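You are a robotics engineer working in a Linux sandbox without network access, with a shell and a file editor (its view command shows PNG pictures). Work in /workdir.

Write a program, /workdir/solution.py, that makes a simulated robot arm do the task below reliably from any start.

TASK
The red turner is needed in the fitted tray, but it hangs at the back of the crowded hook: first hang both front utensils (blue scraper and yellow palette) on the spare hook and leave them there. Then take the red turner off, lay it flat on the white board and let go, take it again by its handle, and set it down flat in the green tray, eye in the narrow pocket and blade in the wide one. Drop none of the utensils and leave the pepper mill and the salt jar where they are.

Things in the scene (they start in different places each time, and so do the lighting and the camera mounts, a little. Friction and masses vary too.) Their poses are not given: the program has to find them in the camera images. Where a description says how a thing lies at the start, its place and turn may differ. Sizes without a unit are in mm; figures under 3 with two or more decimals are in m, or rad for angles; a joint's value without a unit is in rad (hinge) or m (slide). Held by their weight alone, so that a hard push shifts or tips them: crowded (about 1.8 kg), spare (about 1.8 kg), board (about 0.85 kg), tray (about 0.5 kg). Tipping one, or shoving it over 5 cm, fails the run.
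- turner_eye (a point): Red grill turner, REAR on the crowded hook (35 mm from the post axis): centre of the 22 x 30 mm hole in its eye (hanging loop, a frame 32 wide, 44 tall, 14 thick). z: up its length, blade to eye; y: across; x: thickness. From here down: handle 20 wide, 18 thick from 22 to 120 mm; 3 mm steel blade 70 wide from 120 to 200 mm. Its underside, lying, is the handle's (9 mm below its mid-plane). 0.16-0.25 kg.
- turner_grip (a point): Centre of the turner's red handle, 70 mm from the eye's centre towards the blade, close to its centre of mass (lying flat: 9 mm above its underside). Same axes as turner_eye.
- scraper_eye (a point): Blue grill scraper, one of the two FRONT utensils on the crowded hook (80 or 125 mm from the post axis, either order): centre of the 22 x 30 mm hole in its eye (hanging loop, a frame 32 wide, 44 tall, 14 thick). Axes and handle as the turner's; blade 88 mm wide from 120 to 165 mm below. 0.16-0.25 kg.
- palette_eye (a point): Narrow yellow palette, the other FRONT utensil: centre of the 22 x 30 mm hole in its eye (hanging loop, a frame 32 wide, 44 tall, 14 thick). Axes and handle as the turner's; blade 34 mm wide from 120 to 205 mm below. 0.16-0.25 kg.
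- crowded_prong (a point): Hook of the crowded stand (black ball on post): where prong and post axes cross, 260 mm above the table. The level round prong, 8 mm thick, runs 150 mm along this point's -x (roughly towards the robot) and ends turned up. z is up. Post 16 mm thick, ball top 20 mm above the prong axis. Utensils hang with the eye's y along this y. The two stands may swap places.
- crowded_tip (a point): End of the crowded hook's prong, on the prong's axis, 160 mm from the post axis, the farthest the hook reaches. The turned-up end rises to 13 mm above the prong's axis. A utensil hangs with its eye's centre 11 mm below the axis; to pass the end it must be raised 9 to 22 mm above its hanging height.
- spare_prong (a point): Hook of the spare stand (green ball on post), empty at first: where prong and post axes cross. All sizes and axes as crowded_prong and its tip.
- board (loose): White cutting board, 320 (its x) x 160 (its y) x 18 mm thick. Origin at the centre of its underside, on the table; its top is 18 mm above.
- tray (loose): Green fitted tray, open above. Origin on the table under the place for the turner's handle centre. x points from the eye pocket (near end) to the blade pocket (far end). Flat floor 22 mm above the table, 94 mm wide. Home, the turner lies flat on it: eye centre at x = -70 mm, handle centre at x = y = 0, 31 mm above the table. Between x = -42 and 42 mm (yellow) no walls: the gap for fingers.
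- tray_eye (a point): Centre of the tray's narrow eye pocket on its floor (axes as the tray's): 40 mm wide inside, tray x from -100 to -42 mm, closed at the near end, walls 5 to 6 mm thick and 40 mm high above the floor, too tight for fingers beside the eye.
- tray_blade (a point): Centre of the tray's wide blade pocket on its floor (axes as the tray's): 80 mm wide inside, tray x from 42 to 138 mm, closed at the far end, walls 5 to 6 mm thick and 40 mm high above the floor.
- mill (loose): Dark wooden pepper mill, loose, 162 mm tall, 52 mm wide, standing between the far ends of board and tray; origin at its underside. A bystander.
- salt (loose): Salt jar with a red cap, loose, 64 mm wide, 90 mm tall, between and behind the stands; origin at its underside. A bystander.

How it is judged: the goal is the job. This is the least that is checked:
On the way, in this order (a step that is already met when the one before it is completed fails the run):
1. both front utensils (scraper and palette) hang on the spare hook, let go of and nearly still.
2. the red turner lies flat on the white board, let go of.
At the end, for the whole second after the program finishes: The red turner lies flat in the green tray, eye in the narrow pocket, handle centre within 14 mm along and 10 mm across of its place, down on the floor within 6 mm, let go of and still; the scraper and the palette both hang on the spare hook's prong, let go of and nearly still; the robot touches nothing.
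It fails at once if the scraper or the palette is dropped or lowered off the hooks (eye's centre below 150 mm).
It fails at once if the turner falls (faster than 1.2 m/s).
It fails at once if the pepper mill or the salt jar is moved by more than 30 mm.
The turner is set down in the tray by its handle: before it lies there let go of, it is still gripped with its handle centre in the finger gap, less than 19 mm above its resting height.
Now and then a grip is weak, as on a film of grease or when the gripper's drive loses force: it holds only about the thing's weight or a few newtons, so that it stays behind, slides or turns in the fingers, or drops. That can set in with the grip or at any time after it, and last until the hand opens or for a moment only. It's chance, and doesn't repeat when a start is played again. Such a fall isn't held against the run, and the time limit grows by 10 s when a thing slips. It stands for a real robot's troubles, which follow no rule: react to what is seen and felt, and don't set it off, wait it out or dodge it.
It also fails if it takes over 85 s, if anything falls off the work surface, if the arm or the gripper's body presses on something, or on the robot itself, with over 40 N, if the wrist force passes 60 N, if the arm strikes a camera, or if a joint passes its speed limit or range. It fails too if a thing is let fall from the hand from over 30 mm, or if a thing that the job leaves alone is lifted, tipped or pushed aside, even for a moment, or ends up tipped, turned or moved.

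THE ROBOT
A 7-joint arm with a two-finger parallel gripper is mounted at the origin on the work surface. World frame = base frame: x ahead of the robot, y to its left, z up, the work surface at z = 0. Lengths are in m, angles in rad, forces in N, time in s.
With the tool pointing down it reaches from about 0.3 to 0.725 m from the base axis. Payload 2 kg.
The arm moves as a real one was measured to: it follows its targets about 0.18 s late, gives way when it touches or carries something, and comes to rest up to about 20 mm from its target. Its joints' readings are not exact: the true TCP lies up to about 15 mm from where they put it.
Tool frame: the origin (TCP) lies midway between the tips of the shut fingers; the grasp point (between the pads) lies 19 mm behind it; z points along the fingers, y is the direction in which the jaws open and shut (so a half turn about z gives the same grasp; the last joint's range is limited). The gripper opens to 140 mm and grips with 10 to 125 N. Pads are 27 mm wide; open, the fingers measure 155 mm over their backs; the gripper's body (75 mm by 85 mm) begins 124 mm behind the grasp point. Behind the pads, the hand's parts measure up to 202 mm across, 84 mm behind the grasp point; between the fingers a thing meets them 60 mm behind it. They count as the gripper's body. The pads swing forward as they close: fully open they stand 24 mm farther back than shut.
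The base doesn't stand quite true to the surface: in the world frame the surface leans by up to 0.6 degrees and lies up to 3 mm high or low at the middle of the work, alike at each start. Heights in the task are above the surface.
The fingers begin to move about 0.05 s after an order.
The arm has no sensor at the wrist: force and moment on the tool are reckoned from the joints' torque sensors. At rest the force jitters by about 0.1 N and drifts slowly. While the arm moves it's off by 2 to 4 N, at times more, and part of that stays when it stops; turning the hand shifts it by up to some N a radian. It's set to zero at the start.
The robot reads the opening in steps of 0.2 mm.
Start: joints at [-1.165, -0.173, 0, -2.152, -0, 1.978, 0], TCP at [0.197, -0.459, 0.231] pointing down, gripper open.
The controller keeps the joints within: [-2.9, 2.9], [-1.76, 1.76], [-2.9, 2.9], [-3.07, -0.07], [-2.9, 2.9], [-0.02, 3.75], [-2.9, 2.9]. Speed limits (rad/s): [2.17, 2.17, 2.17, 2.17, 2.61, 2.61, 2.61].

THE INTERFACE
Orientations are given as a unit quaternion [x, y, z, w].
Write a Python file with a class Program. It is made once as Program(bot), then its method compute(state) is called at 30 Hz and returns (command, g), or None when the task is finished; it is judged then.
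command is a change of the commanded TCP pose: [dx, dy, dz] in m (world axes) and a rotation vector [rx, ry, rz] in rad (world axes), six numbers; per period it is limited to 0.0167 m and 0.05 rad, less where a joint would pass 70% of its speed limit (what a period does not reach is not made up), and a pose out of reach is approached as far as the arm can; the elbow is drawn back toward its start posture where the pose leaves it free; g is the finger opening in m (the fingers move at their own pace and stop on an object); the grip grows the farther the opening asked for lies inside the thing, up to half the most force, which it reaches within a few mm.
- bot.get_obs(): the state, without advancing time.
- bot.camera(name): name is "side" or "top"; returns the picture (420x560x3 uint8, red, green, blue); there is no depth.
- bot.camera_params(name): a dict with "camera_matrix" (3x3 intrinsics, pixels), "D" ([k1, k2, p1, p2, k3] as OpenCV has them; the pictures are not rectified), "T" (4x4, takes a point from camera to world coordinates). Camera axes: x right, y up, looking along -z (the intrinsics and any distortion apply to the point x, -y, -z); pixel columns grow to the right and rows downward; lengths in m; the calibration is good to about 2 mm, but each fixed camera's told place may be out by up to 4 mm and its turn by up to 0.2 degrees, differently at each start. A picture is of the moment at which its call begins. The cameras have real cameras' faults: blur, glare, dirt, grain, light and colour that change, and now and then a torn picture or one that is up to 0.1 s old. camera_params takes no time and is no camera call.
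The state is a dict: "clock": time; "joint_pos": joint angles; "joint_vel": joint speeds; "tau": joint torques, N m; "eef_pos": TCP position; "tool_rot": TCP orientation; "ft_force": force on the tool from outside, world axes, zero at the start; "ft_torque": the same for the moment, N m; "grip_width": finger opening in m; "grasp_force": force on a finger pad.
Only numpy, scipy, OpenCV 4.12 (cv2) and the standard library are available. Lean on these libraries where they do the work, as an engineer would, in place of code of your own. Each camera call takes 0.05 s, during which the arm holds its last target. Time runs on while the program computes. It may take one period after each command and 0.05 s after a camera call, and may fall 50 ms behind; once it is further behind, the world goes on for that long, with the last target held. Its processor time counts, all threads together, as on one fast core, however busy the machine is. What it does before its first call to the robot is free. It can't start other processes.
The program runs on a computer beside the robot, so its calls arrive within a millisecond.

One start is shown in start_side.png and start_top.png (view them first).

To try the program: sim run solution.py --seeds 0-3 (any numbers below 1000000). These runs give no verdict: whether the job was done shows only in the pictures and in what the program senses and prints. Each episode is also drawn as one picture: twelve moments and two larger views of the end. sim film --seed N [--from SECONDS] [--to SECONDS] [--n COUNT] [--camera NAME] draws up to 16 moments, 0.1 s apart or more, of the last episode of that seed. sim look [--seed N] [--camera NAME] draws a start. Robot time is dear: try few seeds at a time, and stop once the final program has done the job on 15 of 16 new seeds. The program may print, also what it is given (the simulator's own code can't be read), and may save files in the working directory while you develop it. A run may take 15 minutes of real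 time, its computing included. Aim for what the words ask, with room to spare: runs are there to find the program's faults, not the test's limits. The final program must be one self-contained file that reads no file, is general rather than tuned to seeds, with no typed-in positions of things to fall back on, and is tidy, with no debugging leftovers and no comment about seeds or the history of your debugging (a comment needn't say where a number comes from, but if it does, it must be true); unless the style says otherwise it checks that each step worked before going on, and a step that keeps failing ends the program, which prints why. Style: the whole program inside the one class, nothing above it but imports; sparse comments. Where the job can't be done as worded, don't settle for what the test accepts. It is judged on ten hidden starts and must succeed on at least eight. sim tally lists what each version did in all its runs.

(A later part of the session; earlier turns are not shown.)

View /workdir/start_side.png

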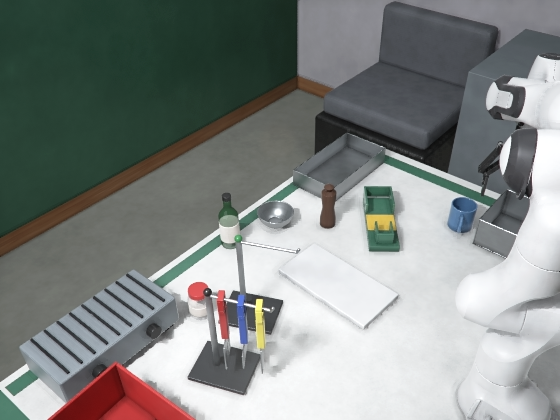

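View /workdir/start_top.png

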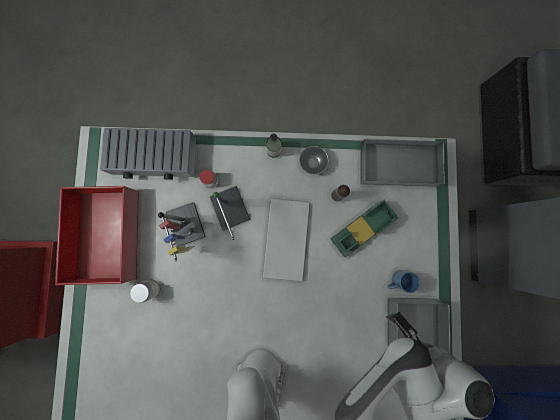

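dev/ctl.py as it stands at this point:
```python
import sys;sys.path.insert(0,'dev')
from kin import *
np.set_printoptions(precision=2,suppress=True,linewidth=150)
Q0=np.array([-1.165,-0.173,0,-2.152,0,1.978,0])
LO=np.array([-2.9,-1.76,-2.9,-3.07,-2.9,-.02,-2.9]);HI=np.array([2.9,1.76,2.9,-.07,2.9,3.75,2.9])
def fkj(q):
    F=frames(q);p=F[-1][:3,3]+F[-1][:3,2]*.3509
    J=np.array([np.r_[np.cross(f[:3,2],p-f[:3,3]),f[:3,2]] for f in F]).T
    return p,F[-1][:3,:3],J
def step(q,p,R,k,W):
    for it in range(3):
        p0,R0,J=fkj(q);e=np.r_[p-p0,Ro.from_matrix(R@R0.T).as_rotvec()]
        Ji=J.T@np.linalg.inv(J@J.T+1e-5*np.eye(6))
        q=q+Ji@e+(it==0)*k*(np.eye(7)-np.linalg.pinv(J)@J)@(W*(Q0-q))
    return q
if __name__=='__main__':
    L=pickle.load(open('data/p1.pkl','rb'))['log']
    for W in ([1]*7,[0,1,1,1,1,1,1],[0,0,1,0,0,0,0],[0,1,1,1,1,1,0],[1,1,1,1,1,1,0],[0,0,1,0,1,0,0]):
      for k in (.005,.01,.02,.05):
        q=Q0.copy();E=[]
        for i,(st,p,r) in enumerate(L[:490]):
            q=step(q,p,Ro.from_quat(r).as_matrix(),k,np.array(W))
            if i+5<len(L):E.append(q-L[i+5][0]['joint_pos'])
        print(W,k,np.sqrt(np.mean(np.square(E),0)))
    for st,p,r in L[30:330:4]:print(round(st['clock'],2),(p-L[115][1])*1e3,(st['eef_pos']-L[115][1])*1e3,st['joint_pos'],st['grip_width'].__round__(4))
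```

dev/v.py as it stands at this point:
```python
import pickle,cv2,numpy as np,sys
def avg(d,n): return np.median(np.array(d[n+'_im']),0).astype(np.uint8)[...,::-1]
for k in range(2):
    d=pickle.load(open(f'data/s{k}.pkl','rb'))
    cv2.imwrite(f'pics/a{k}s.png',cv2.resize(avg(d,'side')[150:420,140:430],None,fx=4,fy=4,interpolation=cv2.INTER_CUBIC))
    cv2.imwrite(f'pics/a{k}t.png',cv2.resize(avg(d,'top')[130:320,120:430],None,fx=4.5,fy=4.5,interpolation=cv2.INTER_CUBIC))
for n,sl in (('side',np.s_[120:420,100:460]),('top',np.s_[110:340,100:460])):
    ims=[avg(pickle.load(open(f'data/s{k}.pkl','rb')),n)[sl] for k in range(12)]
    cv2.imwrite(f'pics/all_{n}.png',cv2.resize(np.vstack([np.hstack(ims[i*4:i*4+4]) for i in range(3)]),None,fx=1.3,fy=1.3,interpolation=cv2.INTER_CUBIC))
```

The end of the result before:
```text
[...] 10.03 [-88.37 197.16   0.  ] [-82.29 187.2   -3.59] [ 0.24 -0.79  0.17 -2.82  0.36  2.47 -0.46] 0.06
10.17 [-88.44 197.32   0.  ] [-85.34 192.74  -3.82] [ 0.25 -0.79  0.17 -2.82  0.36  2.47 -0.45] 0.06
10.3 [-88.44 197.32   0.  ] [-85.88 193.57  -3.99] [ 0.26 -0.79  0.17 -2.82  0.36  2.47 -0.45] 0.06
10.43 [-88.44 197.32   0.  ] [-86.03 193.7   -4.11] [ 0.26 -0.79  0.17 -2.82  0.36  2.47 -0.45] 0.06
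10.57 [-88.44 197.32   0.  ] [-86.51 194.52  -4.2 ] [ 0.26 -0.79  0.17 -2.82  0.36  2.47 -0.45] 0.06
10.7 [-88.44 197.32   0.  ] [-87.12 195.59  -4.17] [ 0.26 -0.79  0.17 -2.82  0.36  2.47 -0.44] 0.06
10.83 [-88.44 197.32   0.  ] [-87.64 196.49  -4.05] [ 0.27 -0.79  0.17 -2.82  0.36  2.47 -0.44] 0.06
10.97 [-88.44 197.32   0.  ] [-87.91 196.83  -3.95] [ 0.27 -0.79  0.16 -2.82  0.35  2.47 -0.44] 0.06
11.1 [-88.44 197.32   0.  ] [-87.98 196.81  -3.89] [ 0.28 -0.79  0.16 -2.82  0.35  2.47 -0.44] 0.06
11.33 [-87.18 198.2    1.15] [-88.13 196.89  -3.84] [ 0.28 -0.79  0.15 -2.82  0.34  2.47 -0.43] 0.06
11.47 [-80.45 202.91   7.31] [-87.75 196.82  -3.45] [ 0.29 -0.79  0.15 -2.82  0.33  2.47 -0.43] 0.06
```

```bash
cd /workdir; cat > dev/lay.py <<'E'
import sys;sys.path.insert(0,'dev')
from ctl import *
W=np.array([0,1,1,1,1,1,0]);d=np.radians
def tool(head,pitch,roll=0):
    return (Ro.from_euler('z',head)*Ro.from_euler('y',pitch-np.pi/2)*Ro.from_euler('x',np.pi)*Ro.from_euler('z',roll)).as_matrix()
def path(q,keys,ns):
    Q=[]
    for a,b,n in zip(keys,keys[1:],ns):
        a=np.array(a,float);b=np.array(b,float)
        for t in np.arange(1,n+1)/n:
            x=a+(b-a)*(t*t*(3-2*t));q=step(q,x[:3],tool(*d(x[3:])),.02,W);Q.append(q)
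    return np.array(Q)
if __name__=='__main__':
  q=path(Q0,[[.197,-.459,.23,-66.8,90,0],[.5,.02,.3,22,60,0],[.5,.02,.3,22,60,0]],[60,200])[-1];print(q)
  for el in (30,38):
   for eye,h in [((.42,-.19),20),((.44,-.2),30),((.45,-.21),45),((.47,-.22),60),((.5,-.23),90),((.53,-.22),120),((.55,-.2),140),((.5,-.1),-90),((.53,-.1),-120),((.47,-.1),-60)]:
    for s in (1,-1):
     # theta=180-el, heading h+-180 is the same orientation
     Q=path(q,[[.5,.02,.3,22,60,0],[.45,-.15,.3,h-s*110 if abs(h-s*110)<90 else 0,90,0],[*eye,.2,h-s*180,180-el,0],[*eye,.03,h-s*180,180-el,0],[*eye,.03,h-s*180,180-el,0]],[45,60,45,45])
     m=np.minimum(Q-LO,HI-Q).min(0)
     print(el,eye,h,s,Q[-1],'margin',m.min().round(2),m.argmin()+1,'vmax',(abs(np.diff(Q,axis=0)).max()*30).round(1))
E
python3 dev/lay.py
```

```text
[ 0.02 -0.65 -0.08 -2.6   0.25  2.42 -0.59]
30 (0.42, -0.19) 20 1 [-0.87  0.16 -0.12 -2.74  1.66  2.11  0.28] margin 0.22 4 vmax 1.5
30 (0.42, -0.19) 20 -1 [ 0.57 -1.12 -1.96 -2.88  0.01  3.09 -5.02] margin -2.12 7 vmax 5.0
30 (0.44, -0.2) 30 1 [-0.97  0.27 -0.03 -2.55  1.44  2.07  0.37] margin 0.43 4 vmax 1.7
30 (0.44, -0.2) 30 -1 [ 0.7  -1.09 -1.95 -2.68  0.05  2.84 -5.05] margin -2.15 7 vmax 4.9
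30 (0.45, -0.21) 45 1 [-1.09  0.42  0.09 -2.3   1.13  1.98  0.47] margin 0.47 4 vmax 1.4
30 (0.45, -0.21) 45 -1 [ 0.88 -1.09 -1.98 -2.39 -0.01  2.49 -5.07] margin -2.17 7 vmax 5.0
30 (0.47, -0.22) 60 1 [-1.13  0.6   0.18 -1.99  0.85  1.86  0.57] margin 0.47 4 vmax 1.2
30 (0.47, -0.22) 60 -1 [ 1.1  -1.21 -2.   -2.05 -0.15  2.15 -5.04] margin -2.14 7 vmax 5.2
30 (0.5, -0.23) 90 1 [-1.    1.03  0.26 -1.2   0.46  1.41  0.68] margin 0.47 4 vmax 1.0
30 (0.5, -0.23) 90 -1 [ 1.62 -1.54 -1.86 -1.2  -0.46  1.41 -5.11] margin -2.21 7 vmax 5.6
30 (0.53, -0.22) 120 1 [ 36.09  48.06 221.43  -1.32 -48.52  50.25  -6.58] margin -265.13 3 vmax 4450.4
30 (0.53, -0.22) 120 -1 [  33.93 -108.99    6.46  313.61  -30.47  -69.96  -96.13] margin -313.68 4 vmax 4580.1
30 (0.55, -0.2) 140 1 [-86.    59.81 -87.78  27.07 218.34 -30.61  19.72] margin -304.69 4 vmax 5713.2
30 (0.55, -0.2) 140 -1 [ 154.41 -186.99  200.07 -186.54  226.87   57.09   -2.15] margin -262.32 5 vmax 3955.5
30 (0.5, -0.1) -90 1 [-1.64 -1.15  2.   -2.2   0.1   2.29  5.04] margin -2.14 7 vmax 6.0
30 (0.5, -0.1) -90 -1 [ 0.49  0.52 -0.15 -2.12 -0.96  1.92 -0.53] margin 0.47 4 vmax 0.8
30 (0.53, -0.1) -120 1 [-2.1  -1.46  1.92 -1.42  0.38  1.57  5.08] margin -2.18 7 vmax 6.5
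30 (0.53, -0.1) -120 -1 [ 0.43  0.92 -0.25 -1.41 -0.52  1.53 -0.66] margin 0.47 4 vmax 0.8
30 (0.47, -0.1) -60 1 [ 0.74  0.74 -0.13 -2.39  1.71  4.1   3.12] margin -0.63 6 vmax 5.8
30 (0.47, -0.1) -60 -1 [ 0.27  0.22  0.07 -2.64 -1.59  2.11 -0.33] margin 0.33 4 vmax 0.9
38 (0.42, -0.19) 20 1 [-0.73  0.05 -0.15 -2.75  1.64  2.3   0.43] margin 0.23 4 vmax 1.3
38 (0.42, -0.19) 20 -1 [ 0.64 -0.95 -1.84 -2.91  0.06  3.14 -4.87] margin -1.97 7 vmax 3.9
38 (0.44, -0.2) 30 1 [-0.84  0.17 -0.06 -2.59  1.42  2.22  0.49] margin 0.43 4 vmax 1.7
38 (0.44, -0.2) 30 -1 [ 0.75 -0.93 -1.86 -2.72  0.07  2.9  -4.93] margin -2.03 7 vmax 4.1
38 (0.45, -0.21) 45 1 [-0.97  0.31  0.04 -2.35  1.11  2.1   0.55] margin 0.47 4 vmax 1.4
38 (0.45, -0.21) 45 -1 [ 0.91 -0.95 -1.93 -2.45 -0.02  2.56 -4.98] margin -2.08 7 vmax 4.4
38 (0.47, -0.22) 60 1 [-1.03  0.49  0.13 -2.07  0.84  1.96  0.62] margin 0.47 4 vmax 1.2
38 (0.47, -0.22) 60 -1 [ 1.11 -1.08 -1.97 -2.12 -0.18  2.23 -4.98] margin -2.08 7 vmax 4.7
38 (0.5, -0.23) 90 1 [-0.95  0.87  0.21 -1.39  0.45  1.56  0.65] margin 0.47 4 vmax 0.8
38 (0.5, -0.23) 90 -1 [ 1.57 -1.39 -1.91 -1.39 -0.45  1.56 -5.1 ] margin -2.2 7 vmax 5.3
38 (0.53, -0.22) 120 1 [-133.21  -54.96 -155.52  218.84 -101.34 -105.74  214.68] margin -227.41 7 vmax 4630.6
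38 (0.53, -0.22) 120 -1 [ 181.28   32.61    9.72  226.39 -195.69   73.94 -258.35] margin -288.42 5 vmax 4996.8
38 (0.55, -0.2) 140 1 [ -53.6   -77.2   -98.67 -390.82  -20.27 -132.73 -116.79] margin -424.19 4 vmax 4468.0
38 (0.55, -0.2) 140 -1 [ 167.35  -59.54 -125.57  325.31  181.96 -176.36   -1.03] margin -390.09 4 vmax 2893.4
38 (0.5, -0.1) -90 1 [-1.66 -1.02  1.96 -2.26  0.12  2.37  4.97] margin -2.07 7 vmax 5.3
38 (0.5, -0.1) -90 -1 [ 0.38  0.41 -0.1  -2.19 -0.95  2.02 -0.59] margin 0.47 4 vmax 0.7
38 (0.53, -0.1) -120 1 [-2.07 -1.32  1.94 -1.57  0.39  1.7   5.06] margin -2.16 7 vmax 5.9
38 (0.53, -0.1) -120 -1 [ 0.36  0.77 -0.2  -1.56 -0.51  1.66 -0.65] margin 0.47 4 vmax 0.7
38 (0.47, -0.1) -60 1 [-1.35 -0.95  1.86 -2.81 -0.04  3.06  4.85] margin -1.95 7 vmax 4.6
38 (0.47, -0.1) -60 -1 [ 0.13  0.11  0.1  -2.67 -1.56  2.27 -0.47] margin 0.33 4 vmax 0.8
```

```bash
cd /workdir; cat > dev/vis.py <<'E'
import itertools
from types import SimpleNamespace

import cv2
import numpy as np
from scipy.spatial.transform import Rotation


class Program:
    PRONG_Z, PRONG_TIP, HANG = 0.260, 0.160, 0.011
    BOARD_Z, TRAY_Z, HALF_HANDLE = 0.018, 0.022, 0.009
    BLADES = {"red": (70, 200), "blue": (88, 165), "yellow": (34, 205)}
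    BASE=[-90,60,60,12]; BALL=[10,270]; TRAY=[-125,144]

    # ---- shapes and frames

    @staticmethod
    def pose(xyz=(0, 0, 0), axes="z", angles=0.0):
        T = np.eye(4)
        T[:3, :3] = Rotation.from_euler(axes, angles).as_matrix()
        T[:3, 3] = xyz
        return T

    @staticmethod
    def twist(x):
        T = np.eye(4)
        T[:3, :3] = cv2.Rodrigues(np.asarray(x[3:], float))[0]
        T[:3, 3] = x[:3]
        return T

    @staticmethod
    def apply(T, points):
        return np.asarray(points) @ T[:3, :3].T + T[:3, 3]

    @staticmethod
    def heading(v):
        return np.arctan2(v[1], v[0])

    @staticmethod
    def box(xs, ys, zs, colour, edges=True):
        """A convex part, in mm. One without edges only hides others."""
        return np.array(list(itertools.product(xs, ys, zs))) / 1000, colour, edges

    @staticmethod
    def lathe(profile, colour, edges=True):
        turn = np.linspace(0, 2 * np.pi, 16, endpoint=False)
        points = [(r * np.cos(a), r * np.sin(a), z) for r, z in profile for a in turn]
        return np.array(points) / 1000, colour, edges

    @staticmethod
    def body(T, parts=(), parent=None):
        return SimpleNamespace(T=T, parts=list(parts), parent=parent)

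    def world(self, body):
        return body.T if body.parent is None else self.world(body.parent) @ body.T

    def stand_parts(self, ball):
        B=self.BASE;r,z=self.BALL
        arc = [(r * np.cos(a), z + r * np.sin(a)) for a in np.linspace(-1.3, 1.3, 7)]
        return [self.box(B[:2], (-B[2], B[2]), (0, B[3]), "dark"),
                self.lathe([(8, 12), (8, 262)], "dark"),
                self.lathe(arc, ball),
                self.box((-160, 0), (-4, 4), (256, 264), "steel", False)]

    def utensil_parts(self, colour):
        width, length = self.BLADES[colour]
        return [self.box((-7, 7), (-16, 16), (-22, 22), colour),
                self.box((-9, 9), (-10, 10), (-120, -22), colour),
                self.box((-1.5, 1.5), (-width / 2, width / 2), (-length, -120), "steel", False)]

    def tray_parts(self):
        return [self.box((self.TRAY[0], -42), (-47, 47), (0, 22), "green"),
                self.box((42, self.TRAY[1]), (-47, 47), (0, 22), "green"),
                self.box((-42, 42), (-47, 47), (21, 22), "yellow"),
                self.box((-42, 42), (-47, 47), (0, 22), "green", False),
                self.box((-106, -100), (-25, 25), (22, 62), "green"),
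                self.box((138, 144), (-45, 45), (22, 62), "green"),
                *[self.box((-100, -42), (20 * s, 25 * s), (22, 62), "green") for s in (-1, 1)],
                *[self.box((42, 138), (40 * s, 45 * s), (22, 62), "green") for s in (-1, 1)]]

    def hand_parts(self, opening):
        y, z = 500 * opening, -1000 * self.pad_setback(opening)
        parts = [self.lathe([(45, -143), (45, -240)], "dark", False),
                 self.lathe([(60, -240), (60, -400)], "dark", False)]
        for s in (-1, 1):
            parts += [self.box((-13.5, 13.5), (s * y, s * (y + 7.5)), (z - 34, z), "dark"),
                      self.box((-14, 14), (s * y, s * (y + 16)), (z - 70, z - 30), "dark", False),
                      self.box((-19, 19), (s * 5, s * (y + 45)), (-150, z - 55), "dark", False)]
        return parts

    @staticmethod
    def pad_setback(opening):
        return 0.1 * (1 - np.sqrt(1 - (5 * opening - 0.049) ** 2))

    # ---- pictures

    def project(self, cam, points, slopes=False):
        to_cv = np.diag([1.0, -1, -1]) @ cam.T[:3, :3].T
        local = (np.reshape(points, (-1, 3)) - cam.T[:3, 3]) @ to_cv.T
        uv, jac = cv2.projectPoints(local, np.zeros(3), np.zeros(3), cam.K, cam.D)
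        uv = uv.reshape(-1, 2)
        return (uv, jac[:, 3:6].reshape(-1, 2, 3) @ to_cv) if slopes else uv

    @staticmethod
    def sample(image, uv):
        return cv2.remap(image, uv.astype(np.float32), None, cv2.INTER_LINEAR, borderMode=cv2.BORDER_REPLICATE)

    @staticmethod
    def tint(rgb, colour):
        r, g, b = rgb[..., 0], rgb[..., 1], rgb[..., 2]
        if colour == "red":
            return r - np.maximum(g, b)
        if colour == "blue":
            return b - np.maximum(r, g)
        if colour == "yellow":
            return np.minimum(r, g) - b
        if colour == "green":
            return 2 * (g - np.maximum(r, b)) + 0.2 * (1 - (r + g + b) / 3)
        return 1 - (r + g + b) / 3

    def snap(self, count=1):
        for cam in self.cams:
            shots = [self.bot.camera(cam.name) for _ in range(count)]
            if count == 3:
                a, b, c = shots
                shots = [np.maximum(np.minimum(a, b), np.minimum(np.maximum(a, b), c))]
            image = shots[0].astype(np.float32)
            white = np.percentile(self.sample(image, cam.table).reshape(-1, 3), 65, axis=0)
            cam.image = image / np.maximum(white, 1).astype(np.float32)

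    def plan_view(self, cam, z):
        """The picture as a map of the level plane at height z."""
        nx, ny = self.grid.shape[:2]
        knots = self.grid[::8, ::8] + [0, 0, z]
        uv = self.project(cam, knots).reshape(*knots.shape[:2], 2).astype(np.float32)
        cells = np.dstack(np.meshgrid(np.arange(ny) / 8, np.arange(nx) / 8))
        return self.sample(cam.image, self.sample(uv, cells))

    def find_rectangles(self, size, z, colour, count=1):
        """The best level rectangles of this size within reach, x pointing away from the robot."""
        views = [self.plan_view(cam, z) for cam in self.cams]
        slopes = []
        for view in views:
            tint = cv2.GaussianBlur(self.tint(view, colour), (0, 0), 0.8 if colour == "white" else 1.6)
            slopes.append([cv2.Sobel(tint, -1, dx, 1 - dx, scale=1 / 8) for dx in (0, 1)])
        radius = np.linalg.norm(self.grid, axis=2)
        allowed = (radius > 0.3) & (radius < 0.75)
        if colour == "white":
            allowed &= cv2.blur(self.tint(views[1], colour), (25, 25)) < 0.3
        best, best_yaw = np.zeros(radius.shape), np.zeros(radius.shape)
        pad, (nx, ny) = 48, radius.shape
        for yaw in np.radians(np.arange(-90, 90, 3)):
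            axes = np.array([[np.cos(yaw), np.sin(yaw)], [-np.sin(yaw), np.cos(yaw)]], np.float32)
            sides = []
            for k in (0, 1):
                across = [axes[k, 0] * gx + axes[k, 1] * gy for gx, gy in slopes]
                if colour == "white":
                    across = [np.minimum(np.abs(a), 0.012) for a in across]
                across = np.pad(sum(np.clip(a, -0.05, 0.05) for a in across), pad)
                for s in (-1, 1):
                    spots = s * size[k] / 2 * axes[k] + np.outer(np.linspace(-0.42, 0.42, 8), size[1 - k] * axes[1 - k])
                    side = sum(across[i:i + nx, j:j + ny] for i, j in np.rint(spots / self.CELL).astype(int) + pad)
                    sides.append(np.sqrt(np.maximum(side if colour == "white" else -s * side, 0)))
            score = sum(sides) * allowed
            best_yaw[score > best] = yaw
            best = np.maximum(best, score)
        found = []
        for _ in range(count):
            at = np.unravel_index(best.argmax(), best.shape)
            centre, yaw = self.grid[at], best_yaw[at]
            found.append(self.pose(centre, "z", yaw + np.pi * (np.cos(yaw - self.heading(centre)) < 0)))
            self.dbg.append(round(best.max(),2))
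            best[np.linalg.norm(self.grid - centre, axis=2) < 0.12] = 0
        self.dbg.append(round(best.max(),2))
        return found

    def outline(self, cam, bodies, others=()):
        """Points on the visible outlines of the bodies' parts, with their outward normals in the picture."""
        hulls, rows = [], []
        for n, body in enumerate([*bodies, *others]):
            T = self.world(body)
            for corners, colour, edges in body.parts:
                points = self.apply(T, corners)
                uv = self.project(cam, points)
                ring = cv2.convexHull(uv.astype(np.float32), returnPoints=False).ravel()
                step = uv[np.roll(ring, -1)] - uv[ring]
                length = np.linalg.norm(step, axis=1) + 1e-9
                normal = np.c_[step[:, 1], -step[:, 0]] / length[:, None]
                hulls.append((normal, np.sum(normal * uv[ring], 1), colour,
                              np.linalg.norm(points.mean(0) - cam.T[:3, 3])))
                if edges and n < len(bodies):
                    ends = np.cumsum(length)
                    along = np.arange(0.5, ends[-1], 1.5)
                    k = np.searchsorted(ends, along)
                    share = (1 - (ends[k] - along) / length[k])[:, None]
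                    spots = points[ring][k] * (1 - share) + points[np.roll(ring, -1)][k] * share
                    rows.append(np.c_[spots, normal[k], np.tile([n, len(hulls) - 1], (len(k), 1))])
        rows = np.vstack(rows)
        points, normal, part = rows[:, :3], rows[:, 3:5], rows[:, 6].astype(int)
        uv, slope = self.project(cam, points, True)
        colour, depth = np.array([h[2] for h in hulls])[part], np.array([h[3] for h in hulls])[part]
        keep = np.all((uv > 4) & (uv < np.array(cam.image.shape[1::-1]) - 5), axis=1)
        for k, (normals, offsets, its_colour, its_depth) in enumerate(hulls):
            covered = ((uv + normal) @ normals.T - offsets).max(1) < 0.6
            keep &= ~(covered & (part != k) & ((colour == its_colour) | (its_depth < depth)))
        return SimpleNamespace(points=points[keep], normal=normal[keep], uv=uv[keep], slope=slope[keep],
                               colour=colour[keep], owner=rows[keep, 5].astype(int))

    def match(self, cam, line, reach):
        """How far, in pixels along its normal, each outline point lies from its edge, and how clear that edge is."""
        steps = np.arange(-reach - 1.5, reach + 1.51, 0.5)
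        rgb = self.sample(cam.image, line.uv[:, None] + steps[:, None] * line.normal[:, None])
        profile = np.zeros(rgb.shape[:2])
        for colour in set(line.colour):
            profile[line.colour == colour] = self.tint(rgb[line.colour == colour], colour)
        drop, steps = np.maximum(profile[:, :-2] - profile[:, 2:], 0), steps[1:-1]
        peak = 2 + (drop * np.exp(-0.5 * (steps / reach) ** 2))[:, 2:-2].argmax(1)
        window = peak[:, None] + np.arange(-2, 3)
        near = np.take_along_axis(drop, window, 1) ** 2 + 1e-9
        return np.sum(near * steps[window], 1) / near.sum(1), np.clip(np.sqrt(near[:, 2]) / 0.08 - 0.25, 0, 1)

    def fit(self, free, others=(), reaches=(4, 3, 2, 2)):
        """Moves bodies and cameras onto the edges in the pictures. free: (body, spread in mm and degrees of
        its own axes). Returns per body and camera the share of its outline that was found."""
        bodies = [b for b, _ in free]
        spread = np.concatenate([s * np.repeat([0.001, np.pi / 180], 3) for _, s in free])
        starts, x = [b.T for b in bodies], np.zeros(len(spread))
        for reach in reaches:
            rows, gaps, clear, owners = [], [], [], []
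            for c, cam in enumerate(self.cams):
                line = self.outline(cam, bodies, others)
                if not len(line.uv):
                    continue
                gap, weight = self.match(cam, line, reach)
                pull = np.einsum("ni,nij->nj", line.normal, line.slope)
                blocks = []
                for body in bodies:
                    T = self.world(body)
                    sign = np.array([b is body or b.parent is body for b in bodies])[line.owner] - 1.0 * (body is cam)
                    blocks += [sign[:, None] * v @ T[:3, :3] for v in (pull, np.cross(line.points - T[:3, 3], pull))]
                rows.append(np.hstack(blocks) * spread)
                gaps.append(gap)
                clear.append(weight)
                owners.append(2 * line.owner + c)
                cam.dbg=(line,gap,weight)
            if not rows:
                return np.zeros((len(bodies), 2))
            A, gap, clear, owner = np.vstack(rows), *map(np.concatenate, (gaps, clear, owners))
            gap, left = gap + A @ x, gap
            for scale in np.geomspace(reach, 0.25 * reach, 5):
                weight = clear / (1 + (left / scale) ** 2)
                x = np.linalg.solve(A.T * weight @ A + np.eye(len(x)), A.T * weight @ gap)
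                left = gap - A @ x
            for body, start, move in zip(bodies, starts, (x * spread).reshape(-1, 6)):
                body.T = start @ self.twist(move)
        self.cost=np.sum(clear*np.log(1+(left/.5)**2))/clear.sum()
        found = np.bincount(owner, clear * (np.abs(left) < 1), 2 * len(bodies))
        return (found / (np.bincount(owner, minlength=2 * len(bodies)) + 3)).reshape(-1, 2)

    def search(self, body, moves, others=()):
        """Gives the body the one of these moves (twists in its own axes) that shows its outline best."""
        T, score = self.world(body), np.zeros(len(moves))
        turns = Rotation.from_rotvec(moves[:, 3:]).as_matrix() - np.eye(3)
        motion = np.concatenate([turns, moves[:, :3, None]], 2).reshape(-1, 12).astype(np.float32)
        for cam in self.cams:
            line = self.outline(cam, [body], others)
            for colour in set(line.colour):
                use = np.flatnonzero(line.colour == colour)
                use = use[::1 + len(use) // 50]
                local = np.c_[self.apply(np.linalg.inv(T), line.points[use]), np.ones(len(use))]
                basis = np.einsum("nui,nj->ijnu", line.slope[use] @ T[:3, :3], local).reshape(12, -1)
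                uv = (motion @ basis.astype(np.float32)).reshape(len(moves), -1, 2) + line.uv[use].astype(np.float32)
                tint, out = self.tint(cam.image, colour), line.normal[use].astype(np.float32)
                contrast = self.sample(tint, uv - out) - self.sample(tint, uv + 1.5 * out)
                score += np.clip(contrast, -0.1, 0.25).mean(1) * min(1, len(use) / 15)
        body.T = body.T @ self.twist(moves[score.argmax()])
        return score.max()

    @staticmethod
    def moves(*limits_and_steps):
        """All twists on a grid; per axis (limit, step) in mm or degrees, or None."""
        axes = [np.arange(-a[0], a[0] + 1e-6, a[1]) if a else [0.0] for a in limits_and_steps]
        return np.stack(np.meshgrid(*axes), -1).reshape(-1, 6) * np.repeat([0.001, np.pi / 180], 3)

    CELL = 0.004
    def __init__(self, bot):
        self.bot = bot; self.dbg=[]
        xs, ys = 0.2 + self.CELL * np.arange(161), self.CELL * np.arange(-160, 161)
        self.grid = np.stack(np.meshgrid(xs, ys, [0.0], indexing="ij"), -1)[:, :, 0]
        self.cams = []
        for name in ("side", "top"):
            told = bot.camera_params(name)
            cam = self.body(np.array(told["T"], float))
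            cam.name, cam.K, cam.D = name, np.array(told["camera_matrix"], float), np.array(told["D"], float)
            cam.table = self.project(cam, self.grid[10:120:5, 60:260:5])[None]
            self.cams.append(cam)

    def survey(self):
        self.snap(3)
        B=self.BASE
        stands = [self.body(T @ self.pose((-(B[0]+B[1])/2000, 0, 0)), self.stand_parts("dark"))
                  for T in self.find_rectangles(((B[1]-B[0])/1000, B[2]/500), 0.01, "dark", 2)]
        T=self.find_rectangles((0.265, 0.094), self.TRAY_Z, "green")[0]
        self.tray = self.body(T @ self.pose((-0.01, 0, 0)), self.tray_parts())
        flat = (20, 20, 0, 0, 0, 5)
        shifts = [(cam, (6, 6, 6, 0.25, 0.25, 0.25)) for cam in self.cams]
        self.fit([(b, flat) for b in (*stands, self.tray)] + shifts, reaches=(6, 4))
        def shown(T, points, colour):
            return np.mean([self.tint(self.sample(cam.image, self.project(cam, self.apply(T, points))[None]), colour).mean() for cam in self.cams])
        def handle(distance):
            return [(-distance, 0, z) for z in np.linspace(0.15, 0.265, 12)]
        votes=[shown(s.T, handle(0.035), "red")-shown(s.T, [(0,0,.27)], "green") for s in stands]
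        self.spare, self.crowded = (stands[i] for i in np.argsort(votes))
        self.spare.parts = self.stand_parts("green")
        v2=[shown(self.crowded.T, handle(0.125), c) - shown(self.crowded.T, handle(0.08), c) for c in ("blue", "yellow")]
        self.order = ["blue", "yellow", "red"] if v2[0] > v2[1] else ["yellow", "blue", "red"]
        self.dbg+=[np.round(votes,2),np.round(v2,2)]
        self.utensils = {c: self.body(self.pose((-d, 0, self.PRONG_Z - self.HANG)), self.utensil_parts(c), self.crowded)
                         for c, d in zip(self.order, (0.125, 0.08, 0.035))}
        self.q=self.fit([(b, flat) for b in (*stands, self.tray)] + [(u, (2, 2, 0.2, 1, 1, 3)) for u in self.utensils.values()] + shifts)
        self.board = self.body(self.find_rectangles((0.32, 0.16), self.BOARD_Z, "white")[0],[self.box((-160,160),(-80,80),(0,18),"dark")])
E
cat > dev/off.py <<'E'
import sys,pickle,time,cv2,numpy as np
sys.path.insert(0,'dev');sys.path.insert(0,'.')
np.set_printoptions(precision=2,suppress=True,linewidth=170)
cv2.setNumThreads(1)
class Bot:
    def __init__(s,d): s.d=d;s.i=0
    def camera_params(s,n): return s.d[n]
    def get_obs(s): return s.d['obs']
    def camera(s,n): s.i+=1; return s.d[n+'_im'][s.i%len(s.d[n+'_im'])]
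def draw(P,cam,bodies,sl,z,others=()):
    im=cv2.resize(np.clip(cam.image[sl][...,::-1]*200,0,255).astype(np.uint8),None,fx=z,fy=z,interpolation=cv2.INTER_CUBIC)
    l=P.outline(cam,bodies,others)
    for u in l.uv:
        cv2.circle(im,tuple(np.round(((u-[sl[1].start,sl[0].start]+.5)*z-.5)*16).astype(int)),14,(255,0,255),-1,cv2.LINE_AA,4)
    return im
if __name__=='__main__':
    from vis import Program
    ims=[[],[]]
    for k in range(12):
        d=pickle.load(open(f'data/s{k}.pkl','rb'));P=Program(Bot(d));t=time.process_time();P.survey()
        f=lambda b:np.r_[b.T[:2,3],np.degrees(P.heading(b.T[:,0]))]
        print(k,round(time.process_time()-t,2),f(P.crowded),f(P.spare),f(P.tray),f(P.board),P.order[0],*P.dbg,round(P.cost,2));
        print('   ',P.q[:6].ravel(),*[np.round(u.T[:3,3]*1e3,1) for u in P.utensils.values()])
        B=[P.crowded,P.spare,P.tray,P.board,*P.utensils.values()]
        if k in (0,1):
            cv2.imwrite(f'pics/o{k}.png',np.vstack([draw(P,P.cams[0],B,np.s_[160:410,150:430],5),draw(P,P.cams[1],B,np.s_[160:300,135:415],5)]))
        ims[0].append(draw(P,P.cams[0],B,np.s_[160:420,150:430],1.7));ims[1].append(draw(P,P.cams[1],B,np.s_[150:310,125:425],2))
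    cv2.imwrite('pics/os.png',np.vstack([np.hstack(ims[0][i*4:i*4+4]) for i in range(3)]))
    cv2.imwrite('pics/ot.png',np.vstack([np.hstack(ims[1][i*3:i*3+3]) for i in range(4)]))
E
OMP_NUM_THREADS=1 python3 dev/off.py
```

View /workdir/pics/o0.png

```text
0 0.28 [ 0.68  0.09 25.26] [ 0.58  0.32 34.07] [ 0.53 -0.53 38.6 ] [ 0.51 -0.15  0.  ] yellow 3.36 3.16 2.63 2.03 2.02 [-0.58  0.22] [-0.59  0.64] 1.74 1.61 0.62
    [0.94 0.91 0.97 0.86 0.21 0.3  0.96 0.51 0.87 0.47 0.89 0.35] [-125.4    0.7  249. ] [-82.3   0.  249. ] [-32.6  -0.9 249. ]
1 0.27 [ 0.61  0.38 36.6 ] [ 0.69  0.09 28.21] [  0.62  -0.37 -60.27] [ 0.58 -0.13  6.  ] blue 3.57 3.46 2.52 2.39 2.1 [-0.62  0.34] [ 0.7  -0.77] 1.7 1.62 0.5
    [0.93 0.96 0.88 0.94 0.79 0.86 0.91 0.75 0.94 0.77 0.79 0.73] [-126.8    0.3  249. ] [-79.1   0.1 249. ] [-38.2  -0.8 249. ]
2 0.27 [ 0.7   0.15 31.32] [ 0.56  0.32 21.71] [  0.56  -0.41 -61.23] [ 0.6 -0.1 -3. ] blue 3.48 3.47 2.87 2.09 2.05 [ 0.24 -0.6 ] [ 0.58 -0.58] 1.74 1.63 0.56
    [0.92 0.96 0.89 0.91 0.8  0.84 0.93 0.48 0.94 0.53 0.94 0.65] [-125.2    0.9  249. ] [-79.4   0.3 249. ] [-33.9  -0.1 249. ]
3 0.27 [ 0.53  0.37 33.5 ] [ 0.71  0.14 23.54] [   0.48   -0.37 -140.48] [ 0.55 -0.09  6.  ] yellow 3.49 3.46 2.79 2.13 2.0 [ 0.14 -0.64] [-0.47  0.41] 1.75 1.67 0.66
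    [0.93 0.95 0.88 0.86 0.12 0.2  0.92 0.7  0.34 0.55 0.9  0.77] [-124.6   -0.6  249. ] [-78.4   0.  249. ] [-36.6  -1.1 249. ]
4 0.27 [ 0.53  0.38 31.09] [ 0.72  0.1  21.41] [  0.58  -0.41 -46.22] [  0.57   0.29 -57.  ] yellow 3.56 3.22 2.52 2.49 2.16 [-0.61  0.27] [-0.55  0.6 ] 1.6 1.56 0.63
    [0.89 0.9  0.89 0.78 0.95 0.81 0.95 0.58 0.86 0.67 0.79 0.83] [-126.2    0.7  249. ] [-78.    0.4 249. ] [-32.2  -0.1 249. ]
5 0.26 [ 0.72  0.09 27.07] [ 0.59  0.34 23.92] [  0.53  -0.37 -56.82] [ 0.59 -0.14  0.  ] blue 3.54 3.47 2.93 2.25 2.11 [-0.72  0.17] [ 0.46 -0.45] 1.71 1.67 0.59
    [0.97 0.96 0.91 0.94 0.75 0.75 0.51 0.47 0.9  0.53 0.87 0.64] [-124.2    0.6  249. ] [-78.9  -0.1 249. ] [-34.5  -0.7 249. ]
6 0.26 [ 0.66  0.13 34.22] [ 0.61  0.36 26.84] [ 0.61 -0.25 38.4 ] [ 0.48 -0.1   6.  ] blue 3.57 3.57 2.71 2.32 1.93 [ 0.37 -0.67] [ 0.65 -0.65] 1.67 1.62 0.6
    [0.94 0.95 0.95 0.97 0.1  0.3  0.83 0.49 0.95 0.63 0.95 0.75] [-128.2    0.4  249. ] [-78.2  -0.  249. ] [-37.5  -0.2 249. ]
7 0.26 [ 0.7   0.12 35.89] [ 0.57  0.35 27.41] [  0.52  -0.44 -51.45] [ 0.56 -0.16 -9.  ] yellow 3.55 3.44 2.85 2.12 2.01 [-0.56  0.1 ] [-0.46  0.47] 1.68 1.61 0.51
    [0.93 0.95 0.92 0.93 0.74 0.72 0.8  0.57 0.38 0.51 0.77 0.64] [-125.5   -0.2  249. ] [-82.    0.2 249. ] [-35.6   0.3 249. ]
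8 0.27 [ 0.7   0.16 29.75] [ 0.57  0.37 31.11] [ 0.53 -0.5  25.49] [ 0.62 -0.05  3.  ] blue 3.23 3.17 2.44 1.97 1.88 [ 0.17 -0.6 ] [ 0.52 -0.54] 1.68 1.66 0.69
    [0.93 0.93 0.94 0.9  0.11 0.37 0.94 0.37 0.95 0.48 0.88 0.62] [-126.3    0.2  249. ] [-78.2   0.1 249. ] [-34.   -0.6 249. ]
9 0.27 [ 0.6   0.31 19.79] [ 0.68  0.11 35.82] [  0.57  -0.35 -51.2 ] [  0.62   0.2  -63.  ] yellow 3.36 3.26 2.61 2.12 2.07 [ 0.18 -0.61] [-0.47  0.47] 1.61 1.58 0.62
    [0.89 0.96 0.89 0.9  0.76 0.8  0.78 0.75 0.35 0.73 0.62 0.9 ] [-123.3   -0.4  249. ] [-79.5  -0.7 249. ] [-34.5  -0.9 249. ]
10 0.27 [ 0.71  0.13 32.47] [ 0.59  0.37 35.96] [  0.57  -0.38 -57.03] [ 0.54 -0.08  0.  ] blue 3.37 3.32 2.5 2.02 1.88 [-0.54  0.2 ] [ 0.7  -0.77] 1.75 1.58 0.48
    [0.96 0.96 0.95 0.96 0.77 0.79 0.93 0.42 0.95 0.59 0.95 0.73] [-125.8    0.5  249. ] [-79.6  -0.1 249. ] [-33.    0.1 249. ]
11 0.27 [ 0.72  0.04 11.75] [ 0.62  0.38 23.21] [  0.54  -0.4  -46.41] [  0.73  -0.05 -72.  ] blue 3.53 3.53 2.56 1.85 1.72 [-0.58  0.09] [ 0.5  -0.57] 1.61 1.59 0.61
    [0.92 0.95 0.85 0.95 0.66 0.6  0.47 0.49 0.57 0.61 0.38 0.7 ] [-125.     0.4  249. ] [-80.7  -0.1 249. ] [-33.3  -0.2 249. ]
```

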